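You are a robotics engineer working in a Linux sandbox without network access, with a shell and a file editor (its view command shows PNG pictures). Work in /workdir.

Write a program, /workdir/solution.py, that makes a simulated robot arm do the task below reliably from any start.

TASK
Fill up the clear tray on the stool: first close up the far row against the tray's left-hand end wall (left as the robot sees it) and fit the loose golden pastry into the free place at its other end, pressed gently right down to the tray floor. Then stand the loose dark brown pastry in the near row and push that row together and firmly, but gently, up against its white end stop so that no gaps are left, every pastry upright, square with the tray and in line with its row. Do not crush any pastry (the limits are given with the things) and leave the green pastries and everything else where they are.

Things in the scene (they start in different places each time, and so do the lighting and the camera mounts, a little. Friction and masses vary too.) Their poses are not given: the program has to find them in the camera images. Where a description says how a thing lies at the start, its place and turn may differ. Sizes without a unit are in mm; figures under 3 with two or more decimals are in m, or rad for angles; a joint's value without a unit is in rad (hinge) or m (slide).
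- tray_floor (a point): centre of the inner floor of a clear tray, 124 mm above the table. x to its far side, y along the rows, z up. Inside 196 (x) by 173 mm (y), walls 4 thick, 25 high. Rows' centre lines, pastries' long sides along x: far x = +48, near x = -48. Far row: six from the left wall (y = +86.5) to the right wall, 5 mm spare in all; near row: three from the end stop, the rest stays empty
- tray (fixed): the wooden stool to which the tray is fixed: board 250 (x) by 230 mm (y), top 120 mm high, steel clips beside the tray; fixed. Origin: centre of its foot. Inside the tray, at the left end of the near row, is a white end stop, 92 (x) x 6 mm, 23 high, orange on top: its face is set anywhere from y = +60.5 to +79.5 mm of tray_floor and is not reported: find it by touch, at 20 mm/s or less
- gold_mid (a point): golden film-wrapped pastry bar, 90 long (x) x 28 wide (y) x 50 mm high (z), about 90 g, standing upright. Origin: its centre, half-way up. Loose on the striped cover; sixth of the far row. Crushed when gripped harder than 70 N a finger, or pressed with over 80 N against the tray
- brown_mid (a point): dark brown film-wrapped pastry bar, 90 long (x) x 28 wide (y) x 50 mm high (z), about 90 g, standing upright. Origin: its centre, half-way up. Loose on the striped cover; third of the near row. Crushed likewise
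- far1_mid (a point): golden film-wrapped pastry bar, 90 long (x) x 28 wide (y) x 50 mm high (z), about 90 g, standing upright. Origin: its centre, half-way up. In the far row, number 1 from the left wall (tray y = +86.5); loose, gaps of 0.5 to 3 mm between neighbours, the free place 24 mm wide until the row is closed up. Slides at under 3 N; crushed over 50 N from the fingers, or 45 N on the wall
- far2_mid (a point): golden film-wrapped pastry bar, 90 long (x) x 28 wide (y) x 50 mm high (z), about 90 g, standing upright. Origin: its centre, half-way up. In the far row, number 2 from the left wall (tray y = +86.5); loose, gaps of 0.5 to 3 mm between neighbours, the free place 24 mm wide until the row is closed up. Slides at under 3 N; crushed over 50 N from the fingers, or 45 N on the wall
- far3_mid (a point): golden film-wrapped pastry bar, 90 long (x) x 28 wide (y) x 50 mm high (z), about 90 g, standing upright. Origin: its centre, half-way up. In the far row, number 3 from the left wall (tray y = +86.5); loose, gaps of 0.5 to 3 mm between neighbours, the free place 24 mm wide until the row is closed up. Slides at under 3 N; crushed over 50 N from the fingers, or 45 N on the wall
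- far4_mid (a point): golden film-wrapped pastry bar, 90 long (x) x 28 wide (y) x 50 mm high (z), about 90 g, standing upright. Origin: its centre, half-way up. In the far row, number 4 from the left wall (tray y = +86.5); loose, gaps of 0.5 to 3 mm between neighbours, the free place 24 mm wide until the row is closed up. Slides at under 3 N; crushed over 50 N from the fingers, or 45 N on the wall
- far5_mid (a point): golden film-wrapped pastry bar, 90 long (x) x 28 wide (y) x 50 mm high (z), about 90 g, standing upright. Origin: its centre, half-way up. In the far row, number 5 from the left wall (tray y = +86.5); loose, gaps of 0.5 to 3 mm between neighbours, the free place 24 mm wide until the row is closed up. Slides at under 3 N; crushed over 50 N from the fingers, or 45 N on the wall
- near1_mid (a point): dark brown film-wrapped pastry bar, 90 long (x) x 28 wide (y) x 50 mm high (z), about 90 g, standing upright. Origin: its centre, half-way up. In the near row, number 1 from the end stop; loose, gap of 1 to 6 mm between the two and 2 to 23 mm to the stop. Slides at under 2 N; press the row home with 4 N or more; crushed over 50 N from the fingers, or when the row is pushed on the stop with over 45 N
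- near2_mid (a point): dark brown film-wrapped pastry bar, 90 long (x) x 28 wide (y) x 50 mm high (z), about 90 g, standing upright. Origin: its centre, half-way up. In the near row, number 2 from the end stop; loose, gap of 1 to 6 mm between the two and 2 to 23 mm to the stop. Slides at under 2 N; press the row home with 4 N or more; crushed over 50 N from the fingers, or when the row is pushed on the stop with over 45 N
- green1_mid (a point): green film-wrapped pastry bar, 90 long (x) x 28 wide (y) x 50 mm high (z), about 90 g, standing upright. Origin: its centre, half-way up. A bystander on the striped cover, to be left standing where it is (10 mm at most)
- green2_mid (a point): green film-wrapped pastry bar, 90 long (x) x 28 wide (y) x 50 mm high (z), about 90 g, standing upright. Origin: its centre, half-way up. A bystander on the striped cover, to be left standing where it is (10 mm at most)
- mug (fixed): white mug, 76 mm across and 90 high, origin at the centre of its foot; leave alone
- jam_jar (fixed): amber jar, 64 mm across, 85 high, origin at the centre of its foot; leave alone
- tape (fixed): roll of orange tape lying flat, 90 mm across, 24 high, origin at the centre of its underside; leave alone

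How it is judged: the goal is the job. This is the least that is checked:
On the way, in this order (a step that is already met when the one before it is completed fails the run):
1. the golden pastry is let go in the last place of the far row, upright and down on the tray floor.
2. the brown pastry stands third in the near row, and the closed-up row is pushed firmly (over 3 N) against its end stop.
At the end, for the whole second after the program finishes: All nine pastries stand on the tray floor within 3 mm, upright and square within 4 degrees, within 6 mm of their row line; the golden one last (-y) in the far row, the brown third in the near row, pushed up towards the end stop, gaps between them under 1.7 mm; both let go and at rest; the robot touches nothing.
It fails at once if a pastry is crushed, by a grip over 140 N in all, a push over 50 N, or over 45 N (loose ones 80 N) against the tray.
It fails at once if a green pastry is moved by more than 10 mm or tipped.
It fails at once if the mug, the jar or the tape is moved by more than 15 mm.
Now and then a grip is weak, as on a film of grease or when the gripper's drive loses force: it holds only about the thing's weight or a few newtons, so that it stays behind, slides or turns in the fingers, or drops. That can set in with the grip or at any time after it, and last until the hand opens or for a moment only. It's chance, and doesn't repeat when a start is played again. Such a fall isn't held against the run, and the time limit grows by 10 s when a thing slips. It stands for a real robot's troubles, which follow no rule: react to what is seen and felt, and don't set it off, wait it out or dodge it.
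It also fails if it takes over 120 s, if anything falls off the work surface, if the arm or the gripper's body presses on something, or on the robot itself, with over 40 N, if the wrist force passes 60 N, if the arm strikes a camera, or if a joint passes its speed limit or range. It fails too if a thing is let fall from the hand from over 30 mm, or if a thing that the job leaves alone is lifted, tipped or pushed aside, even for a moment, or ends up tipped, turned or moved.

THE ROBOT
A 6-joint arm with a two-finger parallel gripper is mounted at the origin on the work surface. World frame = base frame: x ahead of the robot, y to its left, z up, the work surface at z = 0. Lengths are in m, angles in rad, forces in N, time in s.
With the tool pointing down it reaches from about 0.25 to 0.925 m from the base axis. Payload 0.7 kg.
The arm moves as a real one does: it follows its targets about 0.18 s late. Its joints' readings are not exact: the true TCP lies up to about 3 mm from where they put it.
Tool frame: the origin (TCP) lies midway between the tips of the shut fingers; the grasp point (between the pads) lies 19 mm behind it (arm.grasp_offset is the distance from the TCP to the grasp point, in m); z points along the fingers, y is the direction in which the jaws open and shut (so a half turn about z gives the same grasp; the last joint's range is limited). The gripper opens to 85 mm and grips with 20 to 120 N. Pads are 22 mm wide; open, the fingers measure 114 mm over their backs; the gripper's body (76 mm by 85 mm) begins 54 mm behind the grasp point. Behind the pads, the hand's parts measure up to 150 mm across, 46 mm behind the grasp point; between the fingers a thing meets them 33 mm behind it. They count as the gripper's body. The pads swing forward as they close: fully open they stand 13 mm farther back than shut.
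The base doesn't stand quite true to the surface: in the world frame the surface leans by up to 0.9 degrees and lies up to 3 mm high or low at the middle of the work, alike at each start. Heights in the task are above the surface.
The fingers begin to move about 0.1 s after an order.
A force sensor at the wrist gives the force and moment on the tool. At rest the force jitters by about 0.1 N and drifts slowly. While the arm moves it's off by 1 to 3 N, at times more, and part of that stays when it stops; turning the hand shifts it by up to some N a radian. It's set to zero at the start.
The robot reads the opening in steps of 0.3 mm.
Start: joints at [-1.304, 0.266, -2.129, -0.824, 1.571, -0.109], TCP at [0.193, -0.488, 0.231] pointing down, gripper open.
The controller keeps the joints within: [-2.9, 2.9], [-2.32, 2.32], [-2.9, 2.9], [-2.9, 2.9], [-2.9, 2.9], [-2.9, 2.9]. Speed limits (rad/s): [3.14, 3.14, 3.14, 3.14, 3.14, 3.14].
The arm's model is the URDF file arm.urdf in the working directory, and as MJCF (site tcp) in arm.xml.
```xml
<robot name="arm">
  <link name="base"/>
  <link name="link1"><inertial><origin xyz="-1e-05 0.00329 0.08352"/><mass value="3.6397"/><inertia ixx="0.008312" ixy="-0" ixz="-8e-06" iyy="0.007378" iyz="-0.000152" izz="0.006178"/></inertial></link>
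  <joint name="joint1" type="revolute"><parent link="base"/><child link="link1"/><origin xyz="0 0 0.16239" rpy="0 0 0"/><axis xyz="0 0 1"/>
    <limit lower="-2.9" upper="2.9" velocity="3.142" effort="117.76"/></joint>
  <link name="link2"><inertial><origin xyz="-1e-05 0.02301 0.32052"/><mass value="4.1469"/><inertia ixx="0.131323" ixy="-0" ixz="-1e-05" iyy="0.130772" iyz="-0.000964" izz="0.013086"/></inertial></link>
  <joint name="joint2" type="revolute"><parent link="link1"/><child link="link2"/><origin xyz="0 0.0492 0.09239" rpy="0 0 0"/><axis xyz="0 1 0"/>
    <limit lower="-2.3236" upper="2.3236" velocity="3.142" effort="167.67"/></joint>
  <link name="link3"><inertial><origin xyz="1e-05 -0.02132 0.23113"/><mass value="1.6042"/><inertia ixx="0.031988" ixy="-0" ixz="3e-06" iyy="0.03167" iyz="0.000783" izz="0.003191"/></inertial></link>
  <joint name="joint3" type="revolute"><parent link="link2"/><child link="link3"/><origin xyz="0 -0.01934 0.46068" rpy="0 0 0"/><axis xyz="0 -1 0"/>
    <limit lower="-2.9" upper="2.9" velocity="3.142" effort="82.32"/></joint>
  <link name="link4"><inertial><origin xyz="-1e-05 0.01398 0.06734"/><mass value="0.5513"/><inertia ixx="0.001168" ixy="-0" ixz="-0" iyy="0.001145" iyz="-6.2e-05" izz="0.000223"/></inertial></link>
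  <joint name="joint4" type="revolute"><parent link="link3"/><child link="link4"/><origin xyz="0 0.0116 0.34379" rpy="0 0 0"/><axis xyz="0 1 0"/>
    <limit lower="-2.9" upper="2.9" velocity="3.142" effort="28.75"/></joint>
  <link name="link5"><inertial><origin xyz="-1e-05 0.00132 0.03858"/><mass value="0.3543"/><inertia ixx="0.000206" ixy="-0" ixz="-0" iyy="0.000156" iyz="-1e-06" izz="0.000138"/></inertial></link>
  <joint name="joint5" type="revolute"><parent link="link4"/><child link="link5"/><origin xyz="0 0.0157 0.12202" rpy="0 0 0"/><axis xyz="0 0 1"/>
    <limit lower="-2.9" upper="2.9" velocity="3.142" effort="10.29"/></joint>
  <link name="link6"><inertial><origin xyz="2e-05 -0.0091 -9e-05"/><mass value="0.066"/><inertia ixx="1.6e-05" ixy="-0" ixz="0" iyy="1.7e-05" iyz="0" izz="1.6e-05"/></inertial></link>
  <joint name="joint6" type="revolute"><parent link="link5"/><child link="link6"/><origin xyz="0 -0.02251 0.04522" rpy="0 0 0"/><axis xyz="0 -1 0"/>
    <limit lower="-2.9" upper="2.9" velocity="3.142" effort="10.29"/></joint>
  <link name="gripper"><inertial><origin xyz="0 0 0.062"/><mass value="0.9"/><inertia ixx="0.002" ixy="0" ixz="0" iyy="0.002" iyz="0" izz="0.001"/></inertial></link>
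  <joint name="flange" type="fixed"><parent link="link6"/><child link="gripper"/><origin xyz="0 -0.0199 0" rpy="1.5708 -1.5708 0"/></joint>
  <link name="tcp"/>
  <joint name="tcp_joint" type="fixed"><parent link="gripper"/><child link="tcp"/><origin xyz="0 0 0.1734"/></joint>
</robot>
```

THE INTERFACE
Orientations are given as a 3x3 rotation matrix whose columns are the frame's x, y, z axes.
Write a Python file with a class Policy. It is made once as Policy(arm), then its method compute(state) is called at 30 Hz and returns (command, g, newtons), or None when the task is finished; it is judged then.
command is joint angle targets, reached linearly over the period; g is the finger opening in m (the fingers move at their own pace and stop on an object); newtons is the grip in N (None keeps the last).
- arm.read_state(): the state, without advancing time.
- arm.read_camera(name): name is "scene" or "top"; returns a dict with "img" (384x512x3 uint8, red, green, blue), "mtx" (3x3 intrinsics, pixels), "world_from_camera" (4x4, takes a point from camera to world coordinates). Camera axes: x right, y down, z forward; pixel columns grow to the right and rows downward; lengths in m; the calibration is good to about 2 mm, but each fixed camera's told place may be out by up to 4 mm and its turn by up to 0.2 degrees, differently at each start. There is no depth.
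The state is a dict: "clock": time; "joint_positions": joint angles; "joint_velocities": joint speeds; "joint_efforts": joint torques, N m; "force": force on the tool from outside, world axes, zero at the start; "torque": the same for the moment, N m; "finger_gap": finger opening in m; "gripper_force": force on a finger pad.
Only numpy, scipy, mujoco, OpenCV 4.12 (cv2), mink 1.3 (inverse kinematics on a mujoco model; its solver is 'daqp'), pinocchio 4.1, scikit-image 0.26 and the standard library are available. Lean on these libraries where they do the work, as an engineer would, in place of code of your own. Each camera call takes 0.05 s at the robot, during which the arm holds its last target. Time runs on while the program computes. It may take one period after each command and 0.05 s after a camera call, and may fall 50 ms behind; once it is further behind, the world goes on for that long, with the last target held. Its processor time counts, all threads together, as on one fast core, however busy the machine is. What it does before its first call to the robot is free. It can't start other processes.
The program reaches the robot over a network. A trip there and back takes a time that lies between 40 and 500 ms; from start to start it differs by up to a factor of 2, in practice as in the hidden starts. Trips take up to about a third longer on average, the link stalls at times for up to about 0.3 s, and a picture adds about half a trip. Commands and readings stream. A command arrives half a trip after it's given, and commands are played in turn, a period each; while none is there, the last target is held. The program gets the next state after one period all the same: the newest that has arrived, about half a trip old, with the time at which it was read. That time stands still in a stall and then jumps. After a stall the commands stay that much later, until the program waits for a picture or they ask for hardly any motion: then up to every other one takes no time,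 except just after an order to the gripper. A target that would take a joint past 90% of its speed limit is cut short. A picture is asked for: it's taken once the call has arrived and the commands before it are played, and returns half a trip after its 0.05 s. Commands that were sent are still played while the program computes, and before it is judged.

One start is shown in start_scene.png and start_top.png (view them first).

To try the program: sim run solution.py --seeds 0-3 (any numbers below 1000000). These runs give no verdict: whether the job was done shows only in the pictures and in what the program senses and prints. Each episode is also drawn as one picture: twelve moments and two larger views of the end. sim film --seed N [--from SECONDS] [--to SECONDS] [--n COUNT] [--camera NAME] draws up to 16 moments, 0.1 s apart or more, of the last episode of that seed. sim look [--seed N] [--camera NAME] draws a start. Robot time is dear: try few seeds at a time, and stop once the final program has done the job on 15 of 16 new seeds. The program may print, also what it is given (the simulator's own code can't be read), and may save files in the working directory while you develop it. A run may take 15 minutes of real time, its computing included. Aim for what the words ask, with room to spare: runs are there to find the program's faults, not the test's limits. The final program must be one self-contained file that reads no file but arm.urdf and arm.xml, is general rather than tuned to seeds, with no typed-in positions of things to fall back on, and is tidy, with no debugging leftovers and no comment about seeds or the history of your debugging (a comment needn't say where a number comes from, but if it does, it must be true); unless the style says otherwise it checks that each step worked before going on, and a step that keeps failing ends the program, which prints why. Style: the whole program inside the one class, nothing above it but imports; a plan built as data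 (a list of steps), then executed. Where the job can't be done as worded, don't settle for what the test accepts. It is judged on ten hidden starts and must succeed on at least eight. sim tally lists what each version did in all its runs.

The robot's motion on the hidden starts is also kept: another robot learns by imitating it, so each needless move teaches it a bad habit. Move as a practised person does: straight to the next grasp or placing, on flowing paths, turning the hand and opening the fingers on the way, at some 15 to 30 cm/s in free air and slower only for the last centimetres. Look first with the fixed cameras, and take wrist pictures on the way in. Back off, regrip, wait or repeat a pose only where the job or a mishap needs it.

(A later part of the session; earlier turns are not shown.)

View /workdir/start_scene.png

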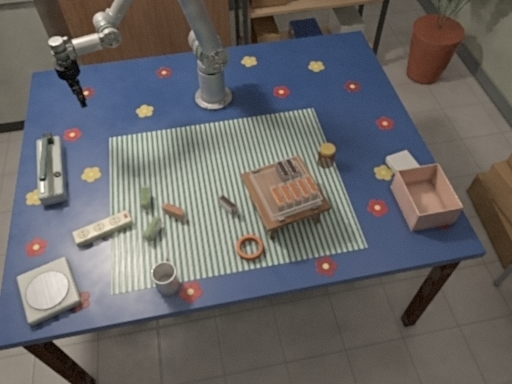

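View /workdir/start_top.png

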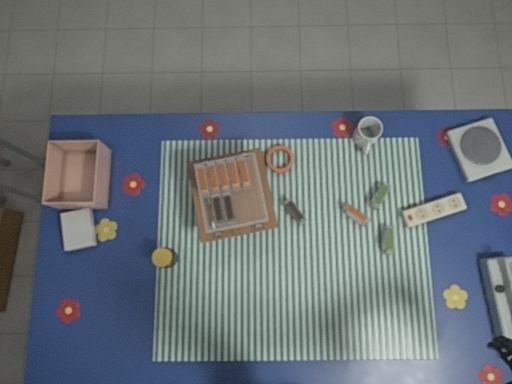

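```bash
cd /workdir; cp solution.py v1.py; cat > solution.py <<'E'
import itertools
from collections import deque, namedtuple

import cv2
import mink
import mujoco
import numpy as np
from scipy.optimize import least_squares
from scipy.signal import find_peaks
from scipy.spatial.transform import Rotation


class Policy:
    """Fills the pastry tray: the golden pastry into the far row, the brown one into the near row.

    A thing's pose is (x, y, z, yaw) of the middle of its foot. A hand pose is (x, y, z, yaw, roll,
    pitch) of the TCP: with all angles zero the fingers point down and the jaws open along y, and
    pitch leans the hand about the jaws' axis. Steps and motions are generators that yield once
    per control period; a step that does not work raises Mishap.
    """

    class Mishap(Exception):
        """A step did not have the effect it should."""

    # After a mishap the plan goes on at `resume_at`, unless `salvage` names another step.
    Step = namedtuple("Step", "name action args resume_at salvage", defaults=(None,))
    Box = namedtuple("Box", "centre yaw half radius", defaults=(0.0,))

    PERIOD = 1 / 30
    TRIES = 4

    # The things, in m. Places in the tray are in the frame of the tray's floor.
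    LENGTH, WIDTH, HEIGHT = 0.090, 0.028, 0.050
    BOARD_HALF, BOARD_TOP = np.array([0.125, 0.115]), 0.120
    FLOOR, WALL_HEIGHT, END_WALL = 0.124, 0.025, 0.0865
    FAR_ROW, NEAR_ROW = 0.048, -0.048
    FREE_PLACE, LAST_PLACE = 0.024, END_WALL - 5.5 * WIDTH
    STOP_RANGE = (0.0605, 0.0795)

    # The hand.
    PAD_HALF = 0.011
    GRIP_FORCE = 30.0
    GRIP_DEPTH = {"gold": 0.015, "brown": 0.022}
    OPEN_GAPS, RELEASE_GAP = (0.048, 0.042), 0.034
    # As far right in the near row as leaves the shut fingers room to get behind the pastry.
    BROWN_PLACE = -END_WALL + 2 * PAD_HALF + 0.0105 + WIDTH / 2

    # Calibration of the cell. The surface's lean z = a + b x + c y was found by touch; the fixed
    # part of the top camera's error by looking at a pastry set down at known places.
    SURFACE = (-0.0046, 0.0065, 0.0068)
    CAMERA_TURN, CAMERA_SHIFT = np.radians(0.33), (-0.001, 0.0, 0.004)
    # Allowance across the rows for the way each pastry ends up off the place aimed at.
    AIM = {"gold": 0.001, "brown": -0.0014}
    # Height above a standing pastry's foot at which the top camera sees the middle of its colour.
    COLOUR_HEIGHT = {"gold": 0.042, "brown": 0.036, "green": 0.044}
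    # The map of the table: its cells and the height at which it is drawn.
    CELL, MAP_LEVEL = 0.003, 0.04
    MAP_X, MAP_Y = np.arange(0.2, 0.9, CELL), np.arange(-0.55, 0.55, CELL)

    # Motion.
    SPEED, ACCELERATION = 0.28, 0.7
    RUN_UP_SPEED, CREEP_SPEED = 0.018, 0.008
    METRES_PER_RADIAN = 0.14
    JOINT_STICK = 0.008                 # rad by which a target must turn back before a loaded joint follows
    SENSOR_OFFSET = 3.5                 # N that the wrist sensor may show with nothing touching
    BUMP_FORCE = 10.0
    SAFE_HEIGHT = 0.24
    DOWN = np.array([0.0, 0.0, -1.0])

    def __init__(self, arm):
        self.arm = arm
        model = mujoco.MjModel.from_xml_path("arm.xml")
        self.sensed = mink.Configuration(model)
        self.aimed = mink.Configuration(model)
        self.tcp_task = mink.FrameTask("tcp", "site", position_cost=1.0, orientation_cost=0.3)
        self.limits = [mink.ConfigurationLimit(model)]

        self.plan = [
            self.Step("survey", self.survey, (), "survey"),
            self.Step("find gold", self.find, ("gold",), "find gold"),
            self.Step("pick gold", self.pick, ("gold",), "find gold"),
            self.Step("close far row", self.close_far_row, (), "find gold", self.salvage_gold),
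            self.Step("fit gold", self.fit_gold, (), "find gold", self.salvage_gold),
            self.Step("press gold", self.press_gold, (), "find gold"),
            self.Step("find brown", self.find, ("brown",), "find brown"),
            self.Step("pick brown", self.pick, ("brown",), "find brown"),
            self.Step("stand brown", self.stand_brown, (), "find brown", self.salvage_brown),
            self.Step("push near row", self.push_near_row, (), "push near row"),
            self.Step("inspect", self.inspect, (), "inspect"),
        ]
        self.runner = None
        self.state = self.pose = self.force = None      # latest readings
        self.forces = deque(maxlen=3)
        self.target, self.gap = None, 0.085             # what is asked of the arm and the fingers
        self.tray = None                # pose of the tray's floor, as the camera sees it
        self.loose = {}                 # poses of the pastries yet to be picked, likewise
        self.bystanders = []            # boxes round the green pastries and the mug, likewise
        self.backdrop = None            # the map's red tint without the pastries that have been handled
        self.elbow_room = None          # distance from each cell of the map to the nearest thing
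        self.shift = np.zeros(3)        # from the camera's coordinates to the arm's
        self.calibrated = False
        self.held = None                # width of what is between the fingers
        self.grip = None                # pose of the hand relative to the upright pastry that it holds
        self.picked_at = None

    # ------------------------------------------------------------------ running the plan

    def compute(self, state):
        self.state = state
        self.pose = self.forward(state["joint_positions"])
        self.forces.append(state["force"])
        self.force = np.mean(self.forces, axis=0)
        if self.runner is None:
            self.aimed.update(state["joint_positions"])
            self.target = self.pose.copy()
            self.runner = self.execute()
        try:
            next(self.runner)
        except StopIteration:
            return None
        return self.inverse(self.target), self.gap, self.GRIP_FORCE

    def execute(self):
        names = [step.name for step in self.plan]
        failures = dict.fromkeys(names, 0)
        index = 0
        while index < len(self.plan):
            step = self.plan[index]
            try:
                yield from step.action(*step.args)
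                index += 1
            except self.Mishap as mishap:
                failures[step.name] += 1
                print(f"{self.state['clock']:.1f} s, {step.name}: {mishap}.")
                if failures[step.name] == self.TRIES:
                    print(f"Giving up: '{step.name}' failed {self.TRIES} times.")
                    return
                index = names.index((yield from self.recover(step)))
        print("The tray is filled.")

    def recover(self, step):
        """Clear up after a mishap; returns the name of the step to go on with."""
        if self.held and not self.holding():
            self.held = self.grip = None
            next_step = step.salvage and (yield from step.salvage())
            if next_step:
                return next_step
        if self.grip is not None:
            yield from self.put_back()
        yield from self.stand_clear()
        return step.resume_at

    # ------------------------------------------------------------------ steps

    def survey(self):
        """Find the tray and everything on the cover."""
        view = self.look()
        self.tray = self.find_tray(view)
        self.find_loose(view)
        if len(self.loose) < 2:
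            raise self.Mishap("the two loose pastries are not both seen")
        yield

    def find(self, kind):
        """Look for the pastry again if it has been handled, and stand it up if it has toppled."""
        if kind in self.loose:
            return
        pose, upright = self.find_again(self.look(), kind)
        if not upright:
            print(f"The {kind} pastry lies on its side.")
            yield from self.set_upright(pose)
            yield from self.stand_clear()
            pose, upright = self.find_again(self.look(), kind)
        if not upright:
            raise self.Mishap("the pastry still lies on its side")
        self.loose[kind] = pose

    def pick(self, kind):
        """Grip the pastry across its top."""
        seen = self.loose.pop(kind)
        self.backdrop[self.footprint(seen)] = 0
        grasp, gap = self.choose_grasp(seen, self.GRIP_DEPTH[kind])
        here = self.target
        in_tray = self.over_stool(here)

        def open_once_clear():
            if not in_tray or np.linalg.norm(self.target[:3] - here[:3]) > 0.03:
                self.gap = gap

        leave = [here, here + [0, 0, 0.035, 0, 0, 0]] if in_tray else [here]
        yield from self.glide(self.route(leave, grasp, gap), meanwhile=open_once_clear)
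        yield from self.close_on(self.WIDTH)
        offset = (self.pose[:3] - self.shift - seen[:3]) @ self.turn(grasp[3])
        self.grip, self.picked_at = np.array([offset[0], 0, offset[2], 0, 0, grasp[5]]), grasp

    def close_far_row(self):
        """Bring the golden pastry in over the right wall and push the row along with its side."""
        x, height = self.FAR_ROW + self.AIM["gold"], self.WALL_HEIGHT + 0.005
        start = -self.END_WALL + self.FREE_PLACE - self.WIDTH / 2 - 0.007
        yield from self.carry([self.carrying(x, start - 0.035, height + 0.020), self.carrying(x, start, height)],
                              end_speed=self.RUN_UP_SPEED)
        reach = self.LAST_PLACE - 0.0024 - start
        if (yield from self.feel(self.along_rows(), reach, force=4.5, lead=0.0025, run_up=reach - 0.0015)):
            self.learn_row_end()
            yield from self.ease_off(self.along_rows(), 0.002)

    def fit_gold(self):
        """Lower the pastry until the fingers are just above the row, push the row home and let go."""
        for attempt in range(3):
            tips = self.in_tray(self.target)[2] - self.PAD_HALF * abs(np.sin(self.target[5]))
            if not (yield from self.feel(self.DOWN, tips - self.HEIGHT - 0.003, force=3.0, lead=0.003)):
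                break
            print("The golden pastry met the tray's rim.")
            yield from self.ease_off(self.DOWN, 0.004)
            if attempt == 0 and (yield from self.feel(self.along_rows(), 0.010, force=4.5, lead=0.0022)):
                self.learn_row_end()
                yield from self.ease_off(self.along_rows(), 0.002)
            else:
                yield from self.sidestep(-0.004)
        else:
            raise self.Mishap("the pastry does not go into its place")
        if not (yield from self.feel(self.along_rows(), 0.009, force=4.0, lead=0.002)):
            raise self.Mishap("the far row did not come up against the wall")
        self.learn_row_end()
        self.target[:2] = self.pose[:2]
        yield from self.pause(0.15)
        yield from self.release()

    def learn_row_end(self):
        """The held pastry lies against the closed row: check that, and correct the tray's place by it."""
        error = self.in_tray(self.pose)[1] - self.LAST_PLACE
        if abs(error) > 0.007:
            raise self.Mishap(f"the far row stopped {error * 1000:+.0f} mm from its place")
        if self.holding():
            self.shift += error * self.along_rows()

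    def press_gold(self):
        """Press the golden pastry down with the shut fingers, and check its height by them."""
        for _ in range(3):
            self.gap = 0.0
            above = self.at(self.FAR_ROW, self.LAST_PLACE, self.HEIGHT + 0.004)
            if np.abs(above - self.target).max() > 0.005:
                yield from self.glide([self.target, above])
            else:
                yield from self.pause(0.2)
            if not (yield from self.feel(self.DOWN, 0.010, force=3.0, lead=0.0018)):
                raise self.Mishap("the golden pastry is not in its place")
            if self.state["finger_gap"] < self.WIDTH / 2:
                break
            print("The golden pastry had not slid down.")
            yield from self.ease_off(self.DOWN, 0.003)
            yield from self.release()
        else:
            raise self.Mishap("the golden pastry is stuck")
        error = self.in_tray(self.pose)[2] - self.HEIGHT
        if abs(error) > 0.0025:
            raise self.Mishap(f"the golden pastry's top is {error * 1000:+.0f} mm off")

    def stand_brown(self):
        """Stand the brown pastry in the near row, keeping off the far row on the way down."""
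        x, y = self.NEAR_ROW + self.AIM["brown"], self.BROWN_PLACE
        yield from self.carry([self.carrying(x - 0.004, y, self.HEIGHT + 0.040),
                               self.carrying(x - 0.004, y, self.HEIGHT - 0.008),
                               self.carrying(x, y, self.WALL_HEIGHT + 0.003)])
        for _ in range(3):
            height = self.in_tray(self.target)[2] - self.grip[2]
            if not (yield from self.feel(self.DOWN, height - self.WALL_HEIGHT + 0.004, force=3.0, lead=0.003)):
                break
            print("The brown pastry met the tray's rim.")
            yield from self.ease_off(self.DOWN, 0.003)
            yield from self.sidestep(0.004)
        else:
            raise self.Mishap("the pastry does not go into the near row")
        height = self.in_tray(self.target)[2] - self.grip[2]
        touched = yield from self.feel(self.DOWN, height + 0.004, force=2.5, lead=0.0018, run_up=height - 0.001)
        if not touched:
            print("The floor was not felt: the grip gave way.")
        self.target[2] = self.pose[2]
        yield from self.release()

    def push_near_row(self):
        """Push the row home with the flat side of the shut fingers, low down."""
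        behind = self.BROWN_PLACE - self.WIDTH / 2 - self.PAD_HALF - 0.007
        nearest, farthest = np.array(self.STOP_RANGE) - 3 * self.WIDTH - self.PAD_HALF
        yield from self.reach_in(self.NEAR_ROW, behind, 0.012, np.pi / 2)
        if not (yield from self.feel(self.along_rows(), farthest + 0.007 - behind, force=5.0, lead=0.003,
                                     run_up=nearest - behind)):
            raise self.Mishap("the near row did not come up against the end stop")
        yield from self.pause(0.3)
        reached = self.in_tray(self.pose)[1]
        yield from self.withdraw(self.along_rows())
        if not nearest - 0.004 < reached < farthest + 0.004:
            raise self.Mishap("the near row came to a halt where the end stop cannot be")

    def inspect(self):
        """Check in the picture that the far row is closed and in line, and tidy it if not."""
        yield from self.pause(0.1)
        widest_gap, out_of_line = self.measure_far_row(self.look())
        if out_of_line < -0.0045:
            print("The golden pastry is out of line.")
            home = self.FAR_ROW - self.LENGTH / 2 - self.PAD_HALF
            yield from self.reach_in(home - 0.015, self.LAST_PLACE + 0.002, 0.020, 0.0)
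            yield from self.feel(self.across_rows(), 0.015, force=4.0, lead=0.003, run_up=0.012)
            yield from self.pause(0.3)
            yield from self.withdraw(self.across_rows())
        if widest_gap > 0.0014:
            print("The far row has a gap.")
            yield from self.reach_in(self.FAR_ROW, -self.END_WALL - self.PAD_HALF - 0.004,
                                     self.WALL_HEIGHT + 0.004, np.pi / 2)
            closed = yield from self.feel(self.along_rows(), 0.014, force=4.0, lead=0.0022, run_up=0.006)
            yield from self.withdraw(self.along_rows())
            if not closed:
                raise self.Mishap("the far row did not come up against the wall")

    # ------------------------------------------------------------------ handling

    def close_on(self, width):
        """Close the fingers, and once more if the grip is not firm."""
        opening, self.held = self.gap, width
        yield from self.pause(0.1)
        for _ in range(2):
            self.gap = 0.0
            yield from self.pause(0.25)
            if not self.calibrated:
                self.shift, self.calibrated = self.find_shift(self.look()), True
            if (yield from self.wait_for(self.holding, 1.0)):
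                return
            self.gap = opening
            yield from self.pause(0.5)
        self.held = None
        raise self.Mishap("the fingers did not close firmly on the pastry")

    def holding(self):
        return (abs(self.state["finger_gap"] - self.held) < 0.005
                and self.state["gripper_force"] > 0.5 * self.GRIP_FORCE)

    def release(self):
        self.gap = max(self.gap, (self.held or self.WIDTH) + self.RELEASE_GAP - self.WIDTH)
        self.held = self.grip = None
        yield from self.pause(0.3)

    def carry(self, way_in, end_speed=0.0):
        yield from self.glide(self.route(way_in[::-1], self.target, self.WIDTH)[::-1], end_speed=end_speed)

    def sidestep(self, distance):
        yield from self.glide([self.target, self.target + np.r_[distance * self.across_rows(), 0, 0, 0]])

    def reach_in(self, x, y, z, yaw):
        """Go over the pastries and down to a place in the tray, shutting the fingers on the way."""
        over = self.at(x, y, self.HEIGHT + 0.014, yaw)
        rise = self.target.copy()
        rise[2] = max(rise[2], over[2])

        def shut_once_clear():
            if self.in_tray(self.pose)[2] > self.HEIGHT - 0.015:
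                self.gap = 0.0

        yield from self.glide([self.target, rise, over, self.at(x, y, z, yaw)], rounding=0.010,
                              meanwhile=shut_once_clear)

    def withdraw(self, pushed):
        """Come off what was pushed, and leave the tray to the right."""
        back = self.target - np.r_[0.016 * pushed, 0, 0, 0]
        x, y, _ = self.in_tray(back)
        yaw = back[3] - self.tray[3]
        yield from self.glide([self.target, back, self.at(x, y, 0.085, yaw), self.at(-0.07, -0.19, 0.10, yaw)],
                              rounding=0.02)

    # ------------------------------------------------------------------ recovering

    def salvage_gold(self):
        """The golden pastry was lost. If that was at its place, it is either in there or perched on the wall."""
        x, y, _ = self.in_tray(self.pose)
        if abs(x - self.FAR_ROW) > 0.02 or y < -self.END_WALL - self.WIDTH / 2:
            return None
        self.gap = 2 * self.WIDTH
        yield from self.pause(0.3)
        tips = max(self.in_tray(self.target)[2], self.HEIGHT + 0.004)
        yield from self.glide([self.target, self.at(self.FAR_ROW, self.LAST_PLACE - 0.005, tips)], guarded=False)
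        yield from self.feel(self.DOWN, tips - self.HEIGHT - 0.004, force=3.0, lead=0.004, guarded=False)
        self.gap, self.held = 0.0, self.WIDTH
        yield from self.pause(0.6)
        if (yield from self.wait_for(self.holding, 0.5)):
            self.grip = np.array([0, 0, self.in_tray(self.pose)[2] - self.WALL_HEIGHT, 0, 0, 0])
            return None
        self.held = None
        return "press gold"

    def salvage_brown(self):
        """The brown pastry was lost. If that was over its place, it stands there."""
        if np.abs(self.in_tray(self.pose)[:2] - [self.NEAR_ROW, self.BROWN_PLACE]).max() > 0.010:
            return None
        yield from self.release()
        return "push near row"

    def put_back(self):
        """Stand the held pastry on the cover, so that it can be gripped afresh."""
        above = np.r_[self.clear_spots(self.picked_at)[0] + [0, 0, self.grip[2] + 0.020], self.target[3], 0, self.grip[5]]
        yield from self.glide([self.target, self.aloft(self.target), self.aloft(above), above],
                              rounding=0.04, guarded=False)
        yield from self.feel(self.DOWN, 0.026, force=5.0, lead=0.003, guarded=False)
        self.target[2] = self.pose[2]
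        yield from self.release()

    def stand_clear(self):
        """Get out of the camera's way."""
        if self.held:
            yield from self.release()
        bearing = np.arctan2(self.target[1], self.target[0])
        lookout = np.r_[self.turn(bearing) @ [0.27, 0, self.SAFE_HEIGHT], self.target[3], 0, 0]
        yield from self.glide([self.target, self.aloft(self.target), lookout], rounding=0.04, guarded=False)
        yield from self.pause(0.3)

    def set_upright(self, lying):
        """Turn a pastry from its side onto its end, and from there onto its foot.

        Its top and its foot look alike; it is taken to have toppled the way it was being carried.
        """
        foot, yaw = lying[:3] + self.shift, lying[3]
        carried = self.tray[:3] - self.picked_at[:3]
        top = np.sign(self.turn(yaw)[:, 1] @ carried)
        foot, yaw = yield from self.quarter_turn(foot, yaw, (self.LENGTH, self.HEIGHT, self.WIDTH), top)
        yield from self.quarter_turn(foot, yaw + top * np.pi / 2, (self.HEIGHT, self.WIDTH, self.LENGTH))

    def quarter_turn(self, foot, yaw, size, top=None):
        """Turn a box about its y axis: grip it leaning one way and set it down leaning the other.

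        Without `top` its +x side goes up; with it, either end may, and the side `top` * y is left facing
        away from the robot. Returns the new foot and yaw.
        """
        lean, opening = np.pi / 4, size[1] + 0.016
        short = max((size[0] + size[2]) / 2 * np.sin(lean) - 0.040, 0.003)
        outline, boxes = self.hand_outline(opening), self.obstacles()

        def room(pose):
            return self.clearance(np.linspace(pose, self.backed_off(pose, 0.1), 6), outline, boxes).min()

        def hand(middle, heading, pitch):
            bearing = np.arctan2(middle[1], middle[0])
            return self.backed_off(np.r_[middle, self.nearest_angle(heading, bearing, 2 * np.pi), 0, pitch], short)

        flip = np.cos(yaw - np.arctan2(foot[1], foot[0])) < 0
        grasps = [hand(foot + [0, 0, size[2] / 2], yaw + flip * np.pi, side * lean * (-1 if flip else 1))
                  for side in ((1, -1) if top else (1,))]
        grasp = max(grasps, key=room)
        places = []
        for spot in self.clear_spots(foot)[:12]:
            bearing = np.arctan2(spot[1], spot[0])
            for side in ((-top,) if top else (1, -1)):
                new_yaw = bearing + side * np.pi / 2
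                place = hand(spot + [0, 0, size[0] / 2 + 0.005], new_yaw + flip * np.pi, -grasp[5])
                places.append((min(room(place), 0.02), spot, new_yaw, place))
        place_room, spot, new_yaw, place = max(places, key=lambda option: option[0])
        if min(room(grasp), place_room) < 0.002:
            raise self.Mishap("there is no room to stand the pastry up")

        self.gap = opening
        way_out = self.backed_off(self.target, 0.06) if self.target[2] < 0.1 else self.target
        way_in = self.backed_off(grasp, 0.06)
        yield from self.glide([self.target, way_out, self.raised(way_out), self.raised(way_in), way_in, grasp],
                              rounding=0.04)
        yield from self.close_on(size[1])
        yield from self.glide([self.target, self.raised(grasp), self.raised(place), place], rounding=0.04)
        yield from self.feel(self.DOWN, 0.012, force=3.0, lead=0.002)
        self.target[2] = self.pose[2]
        self.gap = opening
        yield from self.release()
        return spot, new_yaw

    # ------------------------------------------------------------------ frames and kinematics

    @staticmethod
    def turn(yaw):
        c, s = np.cos(yaw), np.sin(yaw)
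        return np.array([[c, -s, 0], [s, c, 0], [0, 0, 1]])

    @staticmethod
    def nearest_angle(angle, near, period):
        return near + (angle - near + period / 2) % period - period / 2

    @staticmethod
    def attitude(pose):
        """Rotation of the hand from pointing straight down; its z axis runs from the tips to the wrist."""
        return Rotation.from_euler("ZXY", pose[..., 3:]).as_matrix()

    def forward(self, joints):
        self.sensed.update(joints)
        tcp = self.sensed.get_transform_frame_to_world("tcp", "site")
        attitude = tcp.rotation().as_matrix() * [1, -1, -1]
        return np.r_[tcp.translation(), Rotation.from_matrix(attitude).as_euler("ZXY")]

    def inverse(self, pose):
        rotation = mink.SO3.from_matrix(self.attitude(pose) * [1, -1, -1])
        self.tcp_task.set_target(mink.SE3.from_rotation_and_translation(rotation, pose[:3]))
        for _ in range(2):
            step = mink.solve_ik(self.aimed, [self.tcp_task], 1.0, "daqp", 1e-8, limits=self.limits)
            self.aimed.integrate_inplace(step, 1.0)
        return self.aimed.q

    def on_surface(self, x, y):
        return np.array([x, y, self.SURFACE[0] + self.SURFACE[1] * x + self.SURFACE[2] * y])

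    def at(self, x, y, z, yaw=0.0):
        """Hand pose for a place in the tray."""
        position = self.tray[:3] + self.shift + self.turn(self.tray[3]) @ [x, y, z]
        return np.r_[position, self.tray[3] + yaw, 0, 0]

    def carrying(self, x, y, z):
        """Hand pose that puts the held pastry's foot at a place in the tray."""
        return self.at(x + self.grip[0], y, z + self.grip[2]) + [0, 0, 0, 0, 0, self.grip[5]]

    def in_tray(self, pose):
        return (pose[:3] - self.tray[:3] - self.shift) @ self.turn(self.tray[3])

    def across_rows(self):
        return self.turn(self.tray[3])[:, 0]

    def along_rows(self):
        return self.turn(self.tray[3])[:, 1]

    def over_stool(self, pose):
        return np.all(np.abs(self.in_tray(pose)[:2]) < self.BOARD_HALF)

    def backed_off(self, pose, distance):
        """The pose drawn back along the fingers."""
        return pose + np.r_[distance * self.attitude(pose)[:, 2], 0, 0, 0]

    def aloft(self, pose):
        """The pose drawn back along the fingers to a height from which every way is free."""
        return self.backed_off(pose, max(self.SAFE_HEIGHT - pose[2], 0) / self.attitude(pose)[2, 2])

    def raised(self, pose):
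        """The pose lifted straight up to that height."""
        return np.r_[pose[:2], self.SAFE_HEIGHT, pose[3:]]

    # ------------------------------------------------------------------ keeping clear of things

    def obstacles(self):
        def of_stool(x, y, z, half):
            return self.Box(self.at(x, y, z - self.FLOOR)[:3], self.tray[3], half)

        table = self.Box(np.array([0, 0, -0.505]), 0, (2, 2, 0.5))
        board = of_stool(0, 0, self.BOARD_TOP - 0.010, (*self.BOARD_HALF, 0.010))
        tray = of_stool(0, 0, 0.135, (0.108, 0.091, 0.014))
        rows = of_stool(0, 0.012, 0.150, (0.095, 0.075, 0.025))
        legs = [of_stool(x, y, 0.05, (0.018, 0.018, 0.05)) for x in (-0.1, 0.1) for y in (-0.09, 0.09)]
        seen = self.bystanders + [self.pastry_box(pose) for pose in self.loose.values()]
        return [table, board, tray, rows] + legs + [box._replace(centre=box.centre + self.shift) for box in seen]

    def pastry_box(self, pose):
        return self.Box(pose[:3] + [0, 0, self.HEIGHT / 2], pose[3],
                        (self.LENGTH / 2, self.WIDTH / 2, self.HEIGHT / 2))

    def hand_outline(self, gap):
        """Points on the outside of the hand, and of the pastry in it, in the hand's frame."""
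        heights = np.arange(0, 0.111, 0.01)
        fingers, knuckle = gap / 2 + np.array([0.007, 0.014, 0.015, 0.024]), 0.056 + 0.225 * gap
        across = np.interp(heights, (0, 0.012, 0.028, 0.04, 0.062, 0.09, 0.11), (*fingers, knuckle, knuckle, 0.045))
        thick = np.interp(heights, (0.035, 0.06), (self.PAD_HALF, 0.016))
        points = [(i * x, j * y, z) for x, y, z in zip(thick, across, heights) for i in (-1, 1) for j in (-1, 1)]
        points += [(0.040 * np.cos(a), 0.044 * np.sin(a), z)
                   for a in np.arange(12) * np.pi / 6 for z in (0.073, 0.09, 0.11, 0.14, 0.17)]
        if self.grip is not None:
            pastry = itertools.product(np.linspace(-0.5, 0.5, 5) * self.LENGTH,
                                       (-self.WIDTH / 2, self.WIDTH / 2), (0, 0.02, 0.04))
            points += list((np.array(list(pastry)) - self.grip[:3]) @ self.attitude(self.grip))
        return np.array(points)

    def clearance(self, poses, outline, boxes):
        """Least distance from the hand and the link that carries it to any obstacle, for each pose."""
        attitudes = self.attitude(poses)
        wrists = poses[:, :3] + 0.216 * attitudes[:, :, 2]
        backward = np.cross(attitudes[:, :, 2], np.cross([0, 0, 1], wrists))
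        backward /= np.linalg.norm(backward, axis=1, keepdims=True)
        link = wrists[:, None] + backward[:, None] * np.array([0.06, 0.11, 0.167])[:, None]
        points = np.hstack([np.einsum("nij,pj->npi", attitudes, outline) + poses[:, None, :3], link])
        girth = np.r_[np.zeros(len(outline)), 0.035, 0.045, 0.065]
        least = np.full(len(poses), np.inf)
        for box in boxes:
            beyond = np.maximum(np.abs((points - box.centre) @ self.turn(box.yaw)) - box.half, 0)
            beside = np.maximum(np.linalg.norm(beyond[..., :2], axis=2) - box.radius, 0)
            least = np.minimum(least, (np.hypot(beside, beyond[..., 2]) - girth).min(axis=1))
        return least

    def choose_grasp(self, seen, depth):
        """The most upright grasp, and the opening for it, that keeps the hand clear of the neighbours."""
        yaw = self.nearest_angle(seen[3], self.tray[3], np.pi)
        outlines, boxes = {gap: self.hand_outline(gap) for gap in self.OPEN_GAPS}, self.obstacles()
        options = itertools.product(np.radians(range(-36, 37, 6)), np.radians(range(-30, 31, 10)), self.OPEN_GAPS)
        best, best_room = None, 0.0
        for roll, pitch, gap in sorted(options, key=lambda o: 2.5 * abs(o[0]) + abs(o[1]) - 20 * o[2]):
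            sunk = depth + self.WIDTH / 2 * abs(np.sin(roll))
            middle = seen[:3] + self.shift + [0, 0, self.HEIGHT - sunk / 2]
            grasp = self.backed_off(np.r_[middle, yaw, roll, pitch], -sunk / 2)
            room = self.clearance(np.linspace(grasp, self.backed_off(grasp, 0.12), 9), outlines[gap], boxes).min()
            if room > best_room + 0.001:
                best, best_room = (grasp, gap), room
            if best_room > 0.006:
                break
        if best is None:
            raise self.Mishap("there is no room for the hand at the pastry")
        return best

    def route(self, waypoints, grasp, gap):
        """The waypoints, carried on to a grasp on the cover along the lowest path that is clear."""
        outline, boxes = self.hand_outline(gap), self.obstacles()
        best, best_room = None, -np.inf
        for rise in (0.10, 0.13, 0.16, 0.19, 0.22, 0.25):
            points = waypoints + [self.backed_off(grasp, rise), grasp]
            path = self.rounded(points, 0.06)[0][::6]
            away = np.min([np.linalg.norm(path[:, :3] - end[:3], axis=1) for end in (points[0], grasp)], axis=0)
            room = self.clearance(path, outline, boxes)[away > 0.06].min(initial=np.inf)
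            if room > best_room + 0.002:
                best, best_room = points, room
            if best_room > 0.015:
                break
        return best

    def clear_spots(self, near):
        """Places on the cover with room round them and within easy reach, the nearest first."""
        cells = self.grid(self.MAP_X, self.MAP_Y)[::10, ::10]
        reachable = np.abs(np.linalg.norm(cells, axis=-1) - 0.52) < 0.10
        room = self.elbow_room[::10, ::10] * reachable
        spots = [self.on_surface(x, y) for x, y, _ in cells[room >= min(room.max(), 0.075)]]
        return sorted(spots, key=lambda spot: np.linalg.norm(spot[:2] - near[:2]))

    # ------------------------------------------------------------------ motions

    def rounded(self, points, rounding):
        """The path through the waypoints with its corners cut, evenly sampled; and the sample spacing."""
        scale = np.repeat([1, self.METRES_PER_RADIAN], 3)
        points = np.array(points) * scale
        points = points[np.r_[True, np.abs(np.diff(points, axis=0)).max(axis=1) > 1e-6]]
        legs = np.linalg.norm(np.diff(points, axis=0), axis=1)
        u = np.linspace(0, 1, 40)[:, None]
        path = [points[:1]]
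        for i in range(1, len(points) - 1):
            enter = points[i] + (points[i - 1] - points[i]) * min(0.5, rounding / legs[i - 1])
            leave = points[i] + (points[i + 1] - points[i]) * min(0.5, rounding / legs[i])
            path.append((1 - u) ** 2 * enter + 2 * u * (1 - u) * points[i] + u ** 2 * leave)
        path = np.vstack(path + [points[-1:]])
        length = np.r_[0, np.cumsum(np.linalg.norm(np.diff(path, axis=0), axis=1))]
        even = np.linspace(0, length[-1], max(int(length[-1] / 0.0015), 12))
        return np.stack([np.interp(even, length, axis) for axis in path.T], axis=1) / scale, even[1] + 1e-9

    def glide(self, points, end_speed=0.0, rounding=0.06, meanwhile=None, guarded=True):
        """Move smoothly through the waypoints, easing off over the last centimetres."""
        path, spacing = self.rounded(points, rounding)
        bend = np.linalg.norm(np.diff(path[:, :3], 2, axis=0), axis=1) / spacing ** 2
        to_go = spacing * np.arange(len(path))[::-1]
        speed = np.minimum(self.SPEED, 0.02 + 4 * to_go)
        speed[1:-1] = np.minimum(speed[1:-1], np.sqrt(self.ACCELERATION / (bend + 1e-6)))
        speed[0], speed[-1] = 0.0, end_speed
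        gain = 2 * self.ACCELERATION * spacing
        for i in range(1, len(path)):
            speed[i] = min(speed[i], np.sqrt(speed[i - 1] ** 2 + gain))
        for i in reversed(range(len(path) - 1)):
            speed[i] = min(speed[i], np.sqrt(speed[i + 1] ** 2 + gain))
        times = np.r_[0, np.cumsum(2 * spacing / (speed[1:] + speed[:-1]))]

        start = self.pose
        for time in np.arange(self.PERIOD, times[-1] + self.PERIOD, self.PERIOD):
            self.target = np.array([np.interp(time, times, axis) for axis in path.T])
            if meanwhile:
                meanwhile()
            yield
            if not guarded:
                continue
            self.check_grip()
            under_way = np.linalg.norm(self.pose[:3] - start[:3]) > 0.015
            if under_way and np.linalg.norm(self.force) > self.BUMP_FORCE:
                for self.target in np.linspace(self.target, self.pose, 6)[1:]:
                    yield
                raise self.Mishap("the hand ran into something")

    def feel(self, direction, reach, force, lead, run_up=0.0, guarded=True):
        """Creep along a direction until something resists with that force; returns whether it did.

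        Readings come late, so beyond the run-up, in which nothing firm is expected, the target is
        kept within `lead` of the last known position. That bounds how hard the arm can press
        before it hears of the contact.
        """
        start, gone, slack = self.target.copy(), 0.0, 0.0
        unloaded = -self.force @ direction
        progress = deque(maxlen=12)
        clock = None
        while True:
            resistance = -self.force @ direction
            if self.state["clock"] != clock:
                clock = self.state["clock"]
                progress.append((self.pose[:3] - start[:3]) @ direction)
                settled = len(progress) == progress.maxlen
                if not settled:
                    unloaded += 0.25 * (resistance - unloaded)
                stuck = settled and abs(progress[-1] - progress[0]) < 0.0002
                slack = max(slack + (0.002 if stuck else -0.001) * self.PERIOD, 0)
            if resistance > min(unloaded, self.SENSOR_OFFSET) + force:
                return True
            if gone >= reach and (stuck or progress[-1] > reach - lead + 0.0005):
                return False
            speed = self.RUN_UP_SPEED if gone < run_up else self.CREEP_SPEED
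            gone = max(gone, min(gone + speed * self.PERIOD, max(progress[-1] + lead + slack, run_up), reach))
            self.target = start + np.r_[gone * direction, 0, 0, 0]
            yield
            if guarded:
                self.check_grip()

    def ease_off(self, direction, distance):
        """Come off a contact by a small distance. Under load the joints stick unless first overdriven."""
        contact = self.target + np.r_[(self.pose[:3] - self.target[:3]) @ direction * direction, 0, 0, 0]
        stick = self.JOINT_STICK * np.hypot(*contact[:2])
        for back, seconds in ((distance + stick, 0.2), (distance, 0.6)):
            self.target = contact - np.r_[back * direction, 0, 0, 0]
            yield from self.pause(seconds)

    def check_grip(self):
        if self.held and self.state["finger_gap"] < self.held - 0.008:
            raise self.Mishap("the pastry slipped out of the fingers")

    def pause(self, seconds):
        for _ in range(round(seconds / self.PERIOD)):
            yield

    def wait_for(self, condition, seconds):
        for _ in range(round(seconds / self.PERIOD)):
            yield
            if condition():
                return True
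        return False

    # ------------------------------------------------------------------ seeing

    def look(self):
        """A picture from the top camera, with its red and yellow tints relative to the brightness."""
        view = dict(self.arm.read_camera("top"))
        camera = view["world_from_camera"] = view["world_from_camera"].copy()
        camera[:3, :3] = self.turn(self.CAMERA_TURN) @ camera[:3, :3]
        camera[:3, 3] += self.CAMERA_SHIFT
        red, green, blue = cv2.split(view["img"].astype(np.float32) + 4)
        bright = cv2.GaussianBlur(green, (0, 0), 2)
        view.update(red=(red - green) / bright, yellow=(green - blue) / bright,
                    wood=red - green, light=np.sqrt(green))
        return view

    @staticmethod
    def grid(xs, ys, z=0.0):
        return np.stack(np.broadcast_arrays(xs[:, None], ys[None, :], z), axis=-1)

    @staticmethod
    def sample(view, channel, points):
        """The picture's values where these world points are seen."""
        camera = view["world_from_camera"]
        pixels = (points - camera[:3, 3]) @ camera[:3, :3] @ view["mtx"].T
        pixels = (pixels[..., :2] / pixels[..., 2:]).astype(np.float32)
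        return cv2.remap(view[channel], pixels, None, cv2.INTER_LINEAR)

    @staticmethod
    def in_line(view, points, z):
        """Where the lines of sight to these points cross the height z."""
        eye = view["world_from_camera"][:3, 3]
        return eye + (points - eye) * (eye[2] - z) / (eye[2] - points[..., 2:])

    def find_tray(self, view):
        """Pose of the tray's floor, from the outline of the stool's board."""
        xs, ys = np.arange(0.2, 0.95, 0.005), np.arange(-0.5, 0.62, 0.005)
        red = np.clip(self.sample(view, "red", self.grid(xs, ys, self.BOARD_TOP)), -0.1, 0.2)
        window = self.grid(*[np.arange(-38, 39) * 0.005] * 2)
        yaws = np.radians(np.arange(-30, 31, 3))
        scores = []
        for yaw in yaws:
            outside = (np.abs(window @ self.turn(yaw))[..., :2] - self.BOARD_HALF).max(axis=-1)
            rim = -np.sign(outside) * (np.abs(outside) < 0.02)
            scores.append(cv2.filter2D(red, -1, (rim / np.abs(rim).sum()).astype(np.float32)))
        k, i, j = np.unravel_index(np.argmax(scores), np.shape(scores))
        if scores[k][i, j] < 0.05:
            raise self.Mishap("the stool is not seen")

        board = np.r_[self.on_surface(xs[i], ys[j]) + [0, 0, self.BOARD_TOP], yaws[k]]
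        across, along = np.arange(-0.012, 0.0121, 0.0005), np.linspace(-0.104, 0.104, 96)
        for _ in range(2):
            rows, offsets = [], []
            for axis, side in itertools.product((0, 1), (-1, 1)):
                strip = self.grid(along, side * (self.BOARD_HALF[axis] + across))
                strip = strip[..., [1, 0, 2]] if axis == 0 else strip
                wood = self.sample(view, "wood", strip @ self.turn(board[3]).T + board[:3])
                fall = -np.gradient(wood.reshape(8, 12, -1).mean(axis=1), axis=1)
                fall = np.maximum(fall - 0.5 * fall.max(axis=1, keepdims=True), 0)
                offsets += list(fall @ across / (fall.sum(axis=1) + 1e-9))
                for place in along.reshape(8, 12).mean(axis=1):
                    rows.append((side, 0, -side * place, 1, 0) if axis == 0 else (0, side, side * place, 0, 1))
            rows, offsets = np.array(rows), np.array(offsets)
            dx, dy, dyaw, _, _ = least_squares(lambda p: 1000 * (rows @ p - offsets), np.zeros(5),
                                               loss="cauchy", f_scale=0.5).x
            board += np.r_[self.turn(board[3]) @ [dx, dy, 0], dyaw]
        return board + [0, 0, self.FLOOR - self.BOARD_TOP, 0]

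    def find_shift(self, view):
        """Measure the camera's offset at this start from where it sees the resting wrist."""
        pose = self.forward(self.arm.read_state()["joint_positions"])
        ahead = self.sensed.get_transform_frame_to_world("link5", "body").rotation().as_matrix()[:, 2]
        up = self.attitude(pose)[:, 2]
        wrist = np.array([ahead, np.cross(up, ahead), up])
        offsets = self.grid(*[np.arange(-0.011, 0.0111, 0.0005)] * 2).reshape(-1, 1, 3)

        def light(x, y, z):
            points = np.stack(np.broadcast_arrays(x, y, z), axis=-1) @ wrist
            return self.sample(view, "light", pose[:3] + points + offsets)

        def round_edge(radius, height, degrees):
            angle = np.radians(np.arange(-degrees, degrees + 1, 6))
            inner, outer = (light(r * np.cos(angle), r * np.sin(angle), height)
                            for r in (radius - 0.002, radius + 0.002))
            return inner - outer

        angle = np.radians(np.arange(-60, 61, 6))
        before, seam, after = (light(-0.043 + step, 0.024 * np.sin(angle), 0.216 + 0.024 * np.cos(angle))
                               for step in (-0.0035, 0, 0.0035))
        end_cap = np.sqrt(np.abs(round_edge(0.0225, 0.255, 150))).mean(axis=1)
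        housing = np.maximum(round_edge(0.027, 0.205, 120), 0).mean(axis=1)
        dark_seam = (np.minimum(before, after) - seam).mean(axis=1)
        score = end_cap + 0.5 * (housing + dark_seam)
        return -offsets[score.argmax(), 0] if score.max() > 1.3 else np.zeros(3)

    def map_table(self, view):
        """Maps of the red and the yellow tint against the striped cover, and of where the cover lies bare."""
        points = self.grid(self.MAP_X, self.MAP_Y, self.MAP_LEVEL)
        red, yellow = self.sample(view, "red", points), self.sample(view, "yellow", points)
        on_board = (self.in_line(view, points, self.BOARD_TOP) - self.tray[:3]) @ self.turn(self.tray[3])
        hidden = (np.abs(on_board)[..., :2] < self.BOARD_HALF + 0.005).all(axis=-1)
        cover = ((cv2.blur(red, (7, 7)) < -0.03) & (cv2.blur(yellow, (7, 7)) > -0.03)).astype(np.float32)
        share = cv2.blur(cover, (51, 51)) + 1e-6
        on_cover = cv2.blur(np.maximum(cover, hidden), (45, 45)) > 0.3
        red, yellow = ((tint - cv2.blur(tint * cover, (51, 51)) / share) * (on_cover & ~hidden)
                       for tint in (red, yellow))
        return red, yellow, (cover > 0) & ~hidden & (yellow < 0.06)

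    @staticmethod
    def colour_of(kind, red, yellow):
        """How much each cell looks like a pastry of this kind: 1 or more on one."""
        if kind == "gold":
            return red / 0.3 * np.clip((yellow + 0.02) / 0.06, 0, 1)
        if kind == "green":
            return yellow / 0.15 * np.clip((0.12 - red) / 0.08, 0, 1)
        return red / 0.1 * (1 - cv2.dilate(np.clip((np.abs(yellow) - 0.045) / 0.03, 0, 1), np.ones((3, 3))))

    def footprint(self, pose):
        """The cells of the map that a standing pastry may tint."""
        local = (self.grid(self.MAP_X, self.MAP_Y) - pose[:3]) @ self.turn(pose[3])
        return (np.abs(local[..., :2]) < (0.058, 0.032)).all(axis=-1)

    def find_loose(self, view):
        """Find the pastries and the mug on the cover."""
        red, yellow, bare = self.map_table(view)
        window = self.grid(*[np.arange(-20, 21) * self.CELL] * 2)
        yaws = np.radians(np.arange(-90, 90, 15))
        shapes = []
        for yaw in yaws:
            u, v, _ = np.moveaxis(window @ self.turn(yaw), -1, 0)
            around = ((abs(u) > 0.046) | (abs(v) > 0.020)) & (abs(u) < 0.058) & (abs(v) < 0.034)
            parts = [(abs(u) < 0.034) & (abs(v) < 0.010)] + [around & (w > 0) for w in (u, -u, v, -v)]
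            shapes.append([part.astype(np.float32) / part.sum() for part in parts])

        def bars(kind, count):
            """The places most like a bar of this colour with none of it on any side."""
            colour = self.colour_of(kind, red, yellow)
            likeness = np.clip(colour, 0, 1)
            padded = np.pad(likeness, 20)
            scores = np.array([cv2.filter2D(likeness, -1, bar - 0.375 * sum(sides)) for bar, *sides in shapes])
            found = []
            for _ in range(count + 3):
                k, i, j = np.unravel_index(scores.argmax(), scores.shape)
                bar, *sides = (np.sum(part * padded[i:i + 41, j:j + 41]) for part in shapes[k])
                found.append((bar - 1.5 * max(sides), self.MAP_X[i], self.MAP_Y[j], yaws[k]))
                scores[:, max(i - 12, 0):i + 12, max(j - 12, 0):j + 12] = -1
            return [self.centre_on(view, colour, np.r_[self.on_surface(x, y), yaw], self.COLOUR_HEIGHT[kind])[0]
                    for score, x, y, yaw in sorted(found, reverse=True)[:count] if score > 0.45]

        self.loose = {kind: pose for kind in ("gold", "brown") for pose in bars(kind, 1)}
        self.bystanders = [self.pastry_box(pose) for pose in bars("green", 2)]

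        disc = (np.linalg.norm(window, axis=-1) < 0.04).astype(np.float32)
        mug = cv2.filter2D(np.clip(red / 0.06, 0, 1) * (np.abs(yellow) < 0.1), -1, disc / disc.sum())
        for pose in self.loose.values():
            mug[self.footprint(pose)] = 0
        i, j = np.unravel_index(mug.argmax(), mug.shape)
        if mug[i, j] > 0.6:
            self.bystanders.append(self.Box(np.array([self.MAP_X[i], self.MAP_Y[j], 0.045]), 0, (0, 0, 0.045), 0.044))
        self.backdrop = red
        self.elbow_room = self.CELL * cv2.distanceTransform(np.pad(bare[1:-1, 1:-1], 1).astype(np.uint8), cv2.DIST_L2, 5)

    def find_again(self, view, kind):
        """Pose of a pastry that was lost or put back, and whether it stands, from what is new on the cover."""
        red, yellow, _ = self.map_table(view)
        cells = self.grid(self.MAP_X, self.MAP_Y)[..., :2]
        hand = self.in_line(view, self.target[:3] + [0, 0, 0.07], self.MAP_LEVEL)[:2]
        in_sight = (np.linalg.norm(cells, axis=-1) > 0.29) & (np.linalg.norm(cells - hand, axis=-1) > 0.10)
        new = (red - self.backdrop) * in_sight
        outline = np.clip(new / 0.08, 0, 1)
        mass = cv2.blur(outline, (13, 13))
        i, j = np.unravel_index(mass.argmax(), mass.shape)
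        if mass[i, j] < 0.45:
            raise self.Mishap("the pastry is not seen on the cover")
        pose = np.r_[self.on_surface(self.MAP_X[i], self.MAP_Y[j]), 0.0]
        pose, _ = self.centre_on(view, outline, pose, 0.018, half=(0.055, 0.055))
        pose, (length, width) = self.centre_on(view, outline, pose, 0.018, half=(0.060, 0.045))
        if length < 0.062:
            raise self.Mishap("the pastry stands on its end or is partly hidden")
        sight = (pose[:3] - view["world_from_camera"][:3, 3]) @ self.turn(pose[3])
        if width > 0.038 + 0.025 * abs(sight[1] / sight[2]):
            return pose, False
        return self.centre_on(view, self.colour_of(kind, new, yellow), pose, self.COLOUR_HEIGHT[kind])[0], True

    def centre_on(self, view, colour, pose, height, half=(0.056, 0.026)):
        """Refine a pastry's pose from the moments of its patch on a map; also returns the patch's size."""
        pose = pose.copy()
        window = self.grid(*(np.arange(-h, h + 1e-4, 0.001) for h in half), height)
        for _ in range(3):
            places = self.in_line(view, window @ self.turn(pose[3]).T + pose[:3], self.MAP_LEVEL)
            cells = (places[..., 1::-1] - [self.MAP_Y[0], self.MAP_X[0]]) / self.CELL
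            patch = cv2.remap(colour, cells.astype(np.float32), None, cv2.INTER_LINEAR)
            low, high = np.percentile(patch, (20, 92))
            if high - low < 0.1:
                raise self.Mishap("the pastry's outline is too faint")
            m = cv2.moments(np.clip(((patch - low) / (high - low) - 0.45) / 0.4, 0, 1).astype(np.float32))
            centre = np.array([m["m01"], m["m10"]]) / m["m00"] * 0.001 - half
            pose[:3] += self.turn(pose[3]) @ np.r_[centre, 0]
            pose[3] += 0.5 * np.arctan2(2 * m["mu11"], m["mu02"] - m["mu20"])
        return pose, 0.001 * np.sqrt(12 * np.array([m["mu02"], m["mu20"]]) / m["m00"])

    def measure_far_row(self, view):
        """The widest gap in the far row, and how far its last pastry is from the row's line."""
        step = 0.00025
        xs, ys = np.arange(-0.046, 0.0461, 4 * step), np.arange(-0.09, 0.09, step)
        points = self.grid(self.FAR_ROW + xs, ys, 0.045) @ self.turn(self.tray[3]).T + self.tray[:3]
        red = cv2.GaussianBlur(self.sample(view, "red", points), (0, 0), sigmaX=0.002 / step, sigmaY=1)
        tops, _ = find_peaks(red[np.abs(xs) < 0.022].mean(axis=0), distance=0.02 / step, prominence=0.025)
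        if len(tops) != 6:
            raise self.Mishap(f"{len(tops)} pastries are seen in the far row")
        last = red[:, tops[0]]
        low = max(last[xs < 0].min(), last[xs > 0].min())
        weight = np.clip(((last - low) / (np.percentile(last, 80) - low) - 0.3) / 0.4, 0, 1)
        return np.diff(ys[tops]).max() - self.WIDTH, weight @ xs / weight.sum()
E
cat > devtail.py <<'E'

import pickle
_P=Policy
class Policy(_P):
    def __init__(s,arm):
        super().__init__(arm); s.q=[]; s.fh=None; s.tag=''
        def wrap(st):
            def f(*a):
                s.tag=st.name; yield from st.action(*a)
                if st.name in('fit gold','press gold','pick gold','stand brown'): s.line+=' | %s %.1fs'%(st.name,s.state['clock'])+(' shift %s'%(s.shift[:2]*1e3).round(1) if st.name in('pick gold','fit gold') else '')
                if st.name.startswith('pick') and abs(s.picked_at[4:]).max()>0: print('  tilt',np.degrees(s.picked_at[4:]))
            return st._replace(action=f)
        s.plan=[wrap(x) for x in s.plan]; s.line=''
    def measure_far_row(s,v):
        r=super().measure_far_row(v); print('  gap, x',np.round(np.array(r)*1e3,1),s.line); return r
    def look(s):
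        v=super().look(); st=s.arm.read_state()
        s.q.append(('pic',dict(img=v['img'],mtx=v['mtx'],world_from_camera=v['world_from_camera'],tag=s.tag,q=st['joint_positions'],t=st['clock'],shift=s.shift.copy()))); return v
    def compute(s,st):
        r=super().compute(st)
        s.q.append(('log',dict(st,tag=s.tag,cmd=s.target.copy(),pos=s.pose,g=s.gap,shift=s.shift.copy(),grip=None if s.grip is None else s.grip.copy())))
        if s.fh is None and s.tray is not None:
            n='%d_%d'%tuple(s.tray[:2]*1e3); s.fh=open('runs/%s.pkl'%n,'wb'); s.q.append(('tray',s.tray)); print('  log',n)
        if s.fh:
            for x in s.q: pickle.dump(x,s.fh)
            s.q=[]; s.fh.flush()
        return r
E
cat > offl.py <<'E'
import numpy as np,pickle,time,solution,glob
from survey import load
from rd import rd
class Arm:
    def read_camera(s,n): return s.c
np.set_printoptions(precision=1,suppress=True,linewidth=150)
D=pickle.load(open('det.pkl','rb'));W=[]
for i in list(range(16))+list(range(100,220)):
    a=Arm();a.c=load(i) if i>99 else pickle.load(open(f'data/g{i}.pkl','rb'))['top']
    p=solution.Policy(a);list(p.survey());p.target=np.array([.15,-.22,.24,0,0,0]);v=p.look()
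    if len(p.bystanders)!=3: print(i,'bystanders',len(p.bystanders))
    for k in('gold','brown'):
        s=p.loose.pop(k);keep=p.backdrop.copy();p.backdrop[p.footprint(s)]=0
        if np.linalg.norm(s[:2]-D[i][1][k][0,:2])>.012: print(i,'differs',k)
        g,gap=p.choose_grasp(s,p.GRIP_DEPTH[k])
        if abs(g[4:]).max()>0: print(i,k,np.degrees(g[4:]),gap)
        try:
            q,up=p.find_again(v,k)
            if not up or np.linalg.norm(q[:2]-s[:2])>.001: print(i,k,'again',up,(q-s)*1e3)
        except p.Mishap as e: print(i,k,e,s)
        p.backdrop=keep
    W.append(len(p.clear_spots(s)))
print(min(W),np.median(W))
def raw(d):
    d=dict(d);c=d['world_from_camera']=d['world_from_camera'].copy();c[:3,:3]=p.turn(-p.CAMERA_TURN)@c[:3,:3];c[:3,3]-=p.CAMERA_SHIFT;return d
for f in sorted(glob.glob('runs/*.pkl')):
    L,P,T,N=rd(f)
    if P[-1]['tag']=='inspect': a.c=raw(P[-1]);p.tray=T;print(f,np.array(p.measure_far_row(p.look()))*1e3)
for f in glob.glob('lying/*'):
    L,P,T,N=rd(f);a.c=raw(P[0]);p=solution.Policy(a);list(p.survey());p.target=L[-1]['cmd']
    for k in p.loose: p.backdrop[p.footprint(p.loose[k])]=0
    a.c=raw(P[-1]);v=p.look()
    for k in range(2):
        q,up=p.find_again(v,'gold');print(f,q*1e3,up);m=p.footprint(q);p.backdrop[m]=p.map_table(v)[0][m]
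E
python offl.py
```

```text
0 gold again False [  1.9  -2.2   0.  -39.4]
2 gold again False [  3.9  -2.9   0.  -20.2]
3 gold again False [  2.6  -3.4   0.1 -27.2]
4 gold again False [ 3.3 -1.1  0.  12.9]
9 gold again False [  2.1  -5.2  -0.1 -25.2]
15 brown [12. 30.] 0.048
103 gold again False [  1.9  -3.6  -0.1 -21.9]
109 gold again False [ 4.1 -3.2 -0.1  0.1]
111 gold again False [ -0.8  -3.1  -0.  -11. ]
112 gold again False [ 3.3 -3.8  0.  18.8]
114 gold [ 0. 20.] 0.048
114 gold again False [ -0.1   0.3   0.  -73.2]
115 gold again False [ 3.2 -5.1  0.  -2.3]
123 gold again False [  3.1  -2.7   0.  -13.1]
125 gold again False [  2.7  -3.4   0.  -59. ]
127 gold again False [  0.2  -5.6   0.  -15.7]
129 gold again False [ 0.9 -3.4  0.  -1.8]
130 gold again False [  1.   -3.    0.1 -14. ]
137 gold [ 0. 20.] 0.048
138 brown [-30.   0.] 0.048
153 gold [ 0. 10.] 0.048
158 gold again False [ -0.   -5.6  -0.  -41.9]
165 gold again False [ 1.8 -3.9  0.1 51.6]
166 gold again False [ -0.5  -3.4   0.  -42.2]
169 gold again False [ 2.9 -4.  -0.  23.3]
172 gold again False [ 4.  -3.6  0.  17.4]
181 gold [ 0. 30.] 0.048
181 gold again False [  1.8  -0.5   0.  -24.5]
183 brown [-6.  0.] 0.048
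188 gold again False [ 3.1 -2.4 -0.  -4.1]
190 gold again False [  3.7  -2.3   0.1 -35.8]
191 gold [  0. -10.] 0.048
199 gold [-24.   0.] 0.048
204 gold again False [  1.1  -2.9  -0.1 -35.3]
211 gold again False [ 3.3  2.   0.  51.7]
9 29.5
runs/478_159.pkl [ 0.5 -4.2]
runs/499_287.pkl [ 0.5 -2.4]
runs/503_99.pkl [ 0.5 -1.1]
runs/551_330.pkl [ 1.5 -1.6]
runs/560_269.pkl [ 1.  -1.5]
runs/561_268.pkl [0.8 2.1]
runs/579_72.pkl [ 0.3 -0.8]
runs/583_124.pkl [ 0.5 -0.6]
runs/594_135.pkl [ 0.3 -3. ]
runs/604_64.pkl [ 3.5 -3.8]
runs/609_174.pkl [ 0.5 -1.4]
lying/558_265.pkl [ 460.3 -214.    -3.   -75.6] False
lying/558_265.pkl [ 510.6 -108.3   -2.1 -574.1] False
lying/533_320.pkl [ 584.6  -87.4   -1.5 1754.7] False
lying/533_320.pkl [ 625.9 -170.3   -1.7 -566.5] False
```

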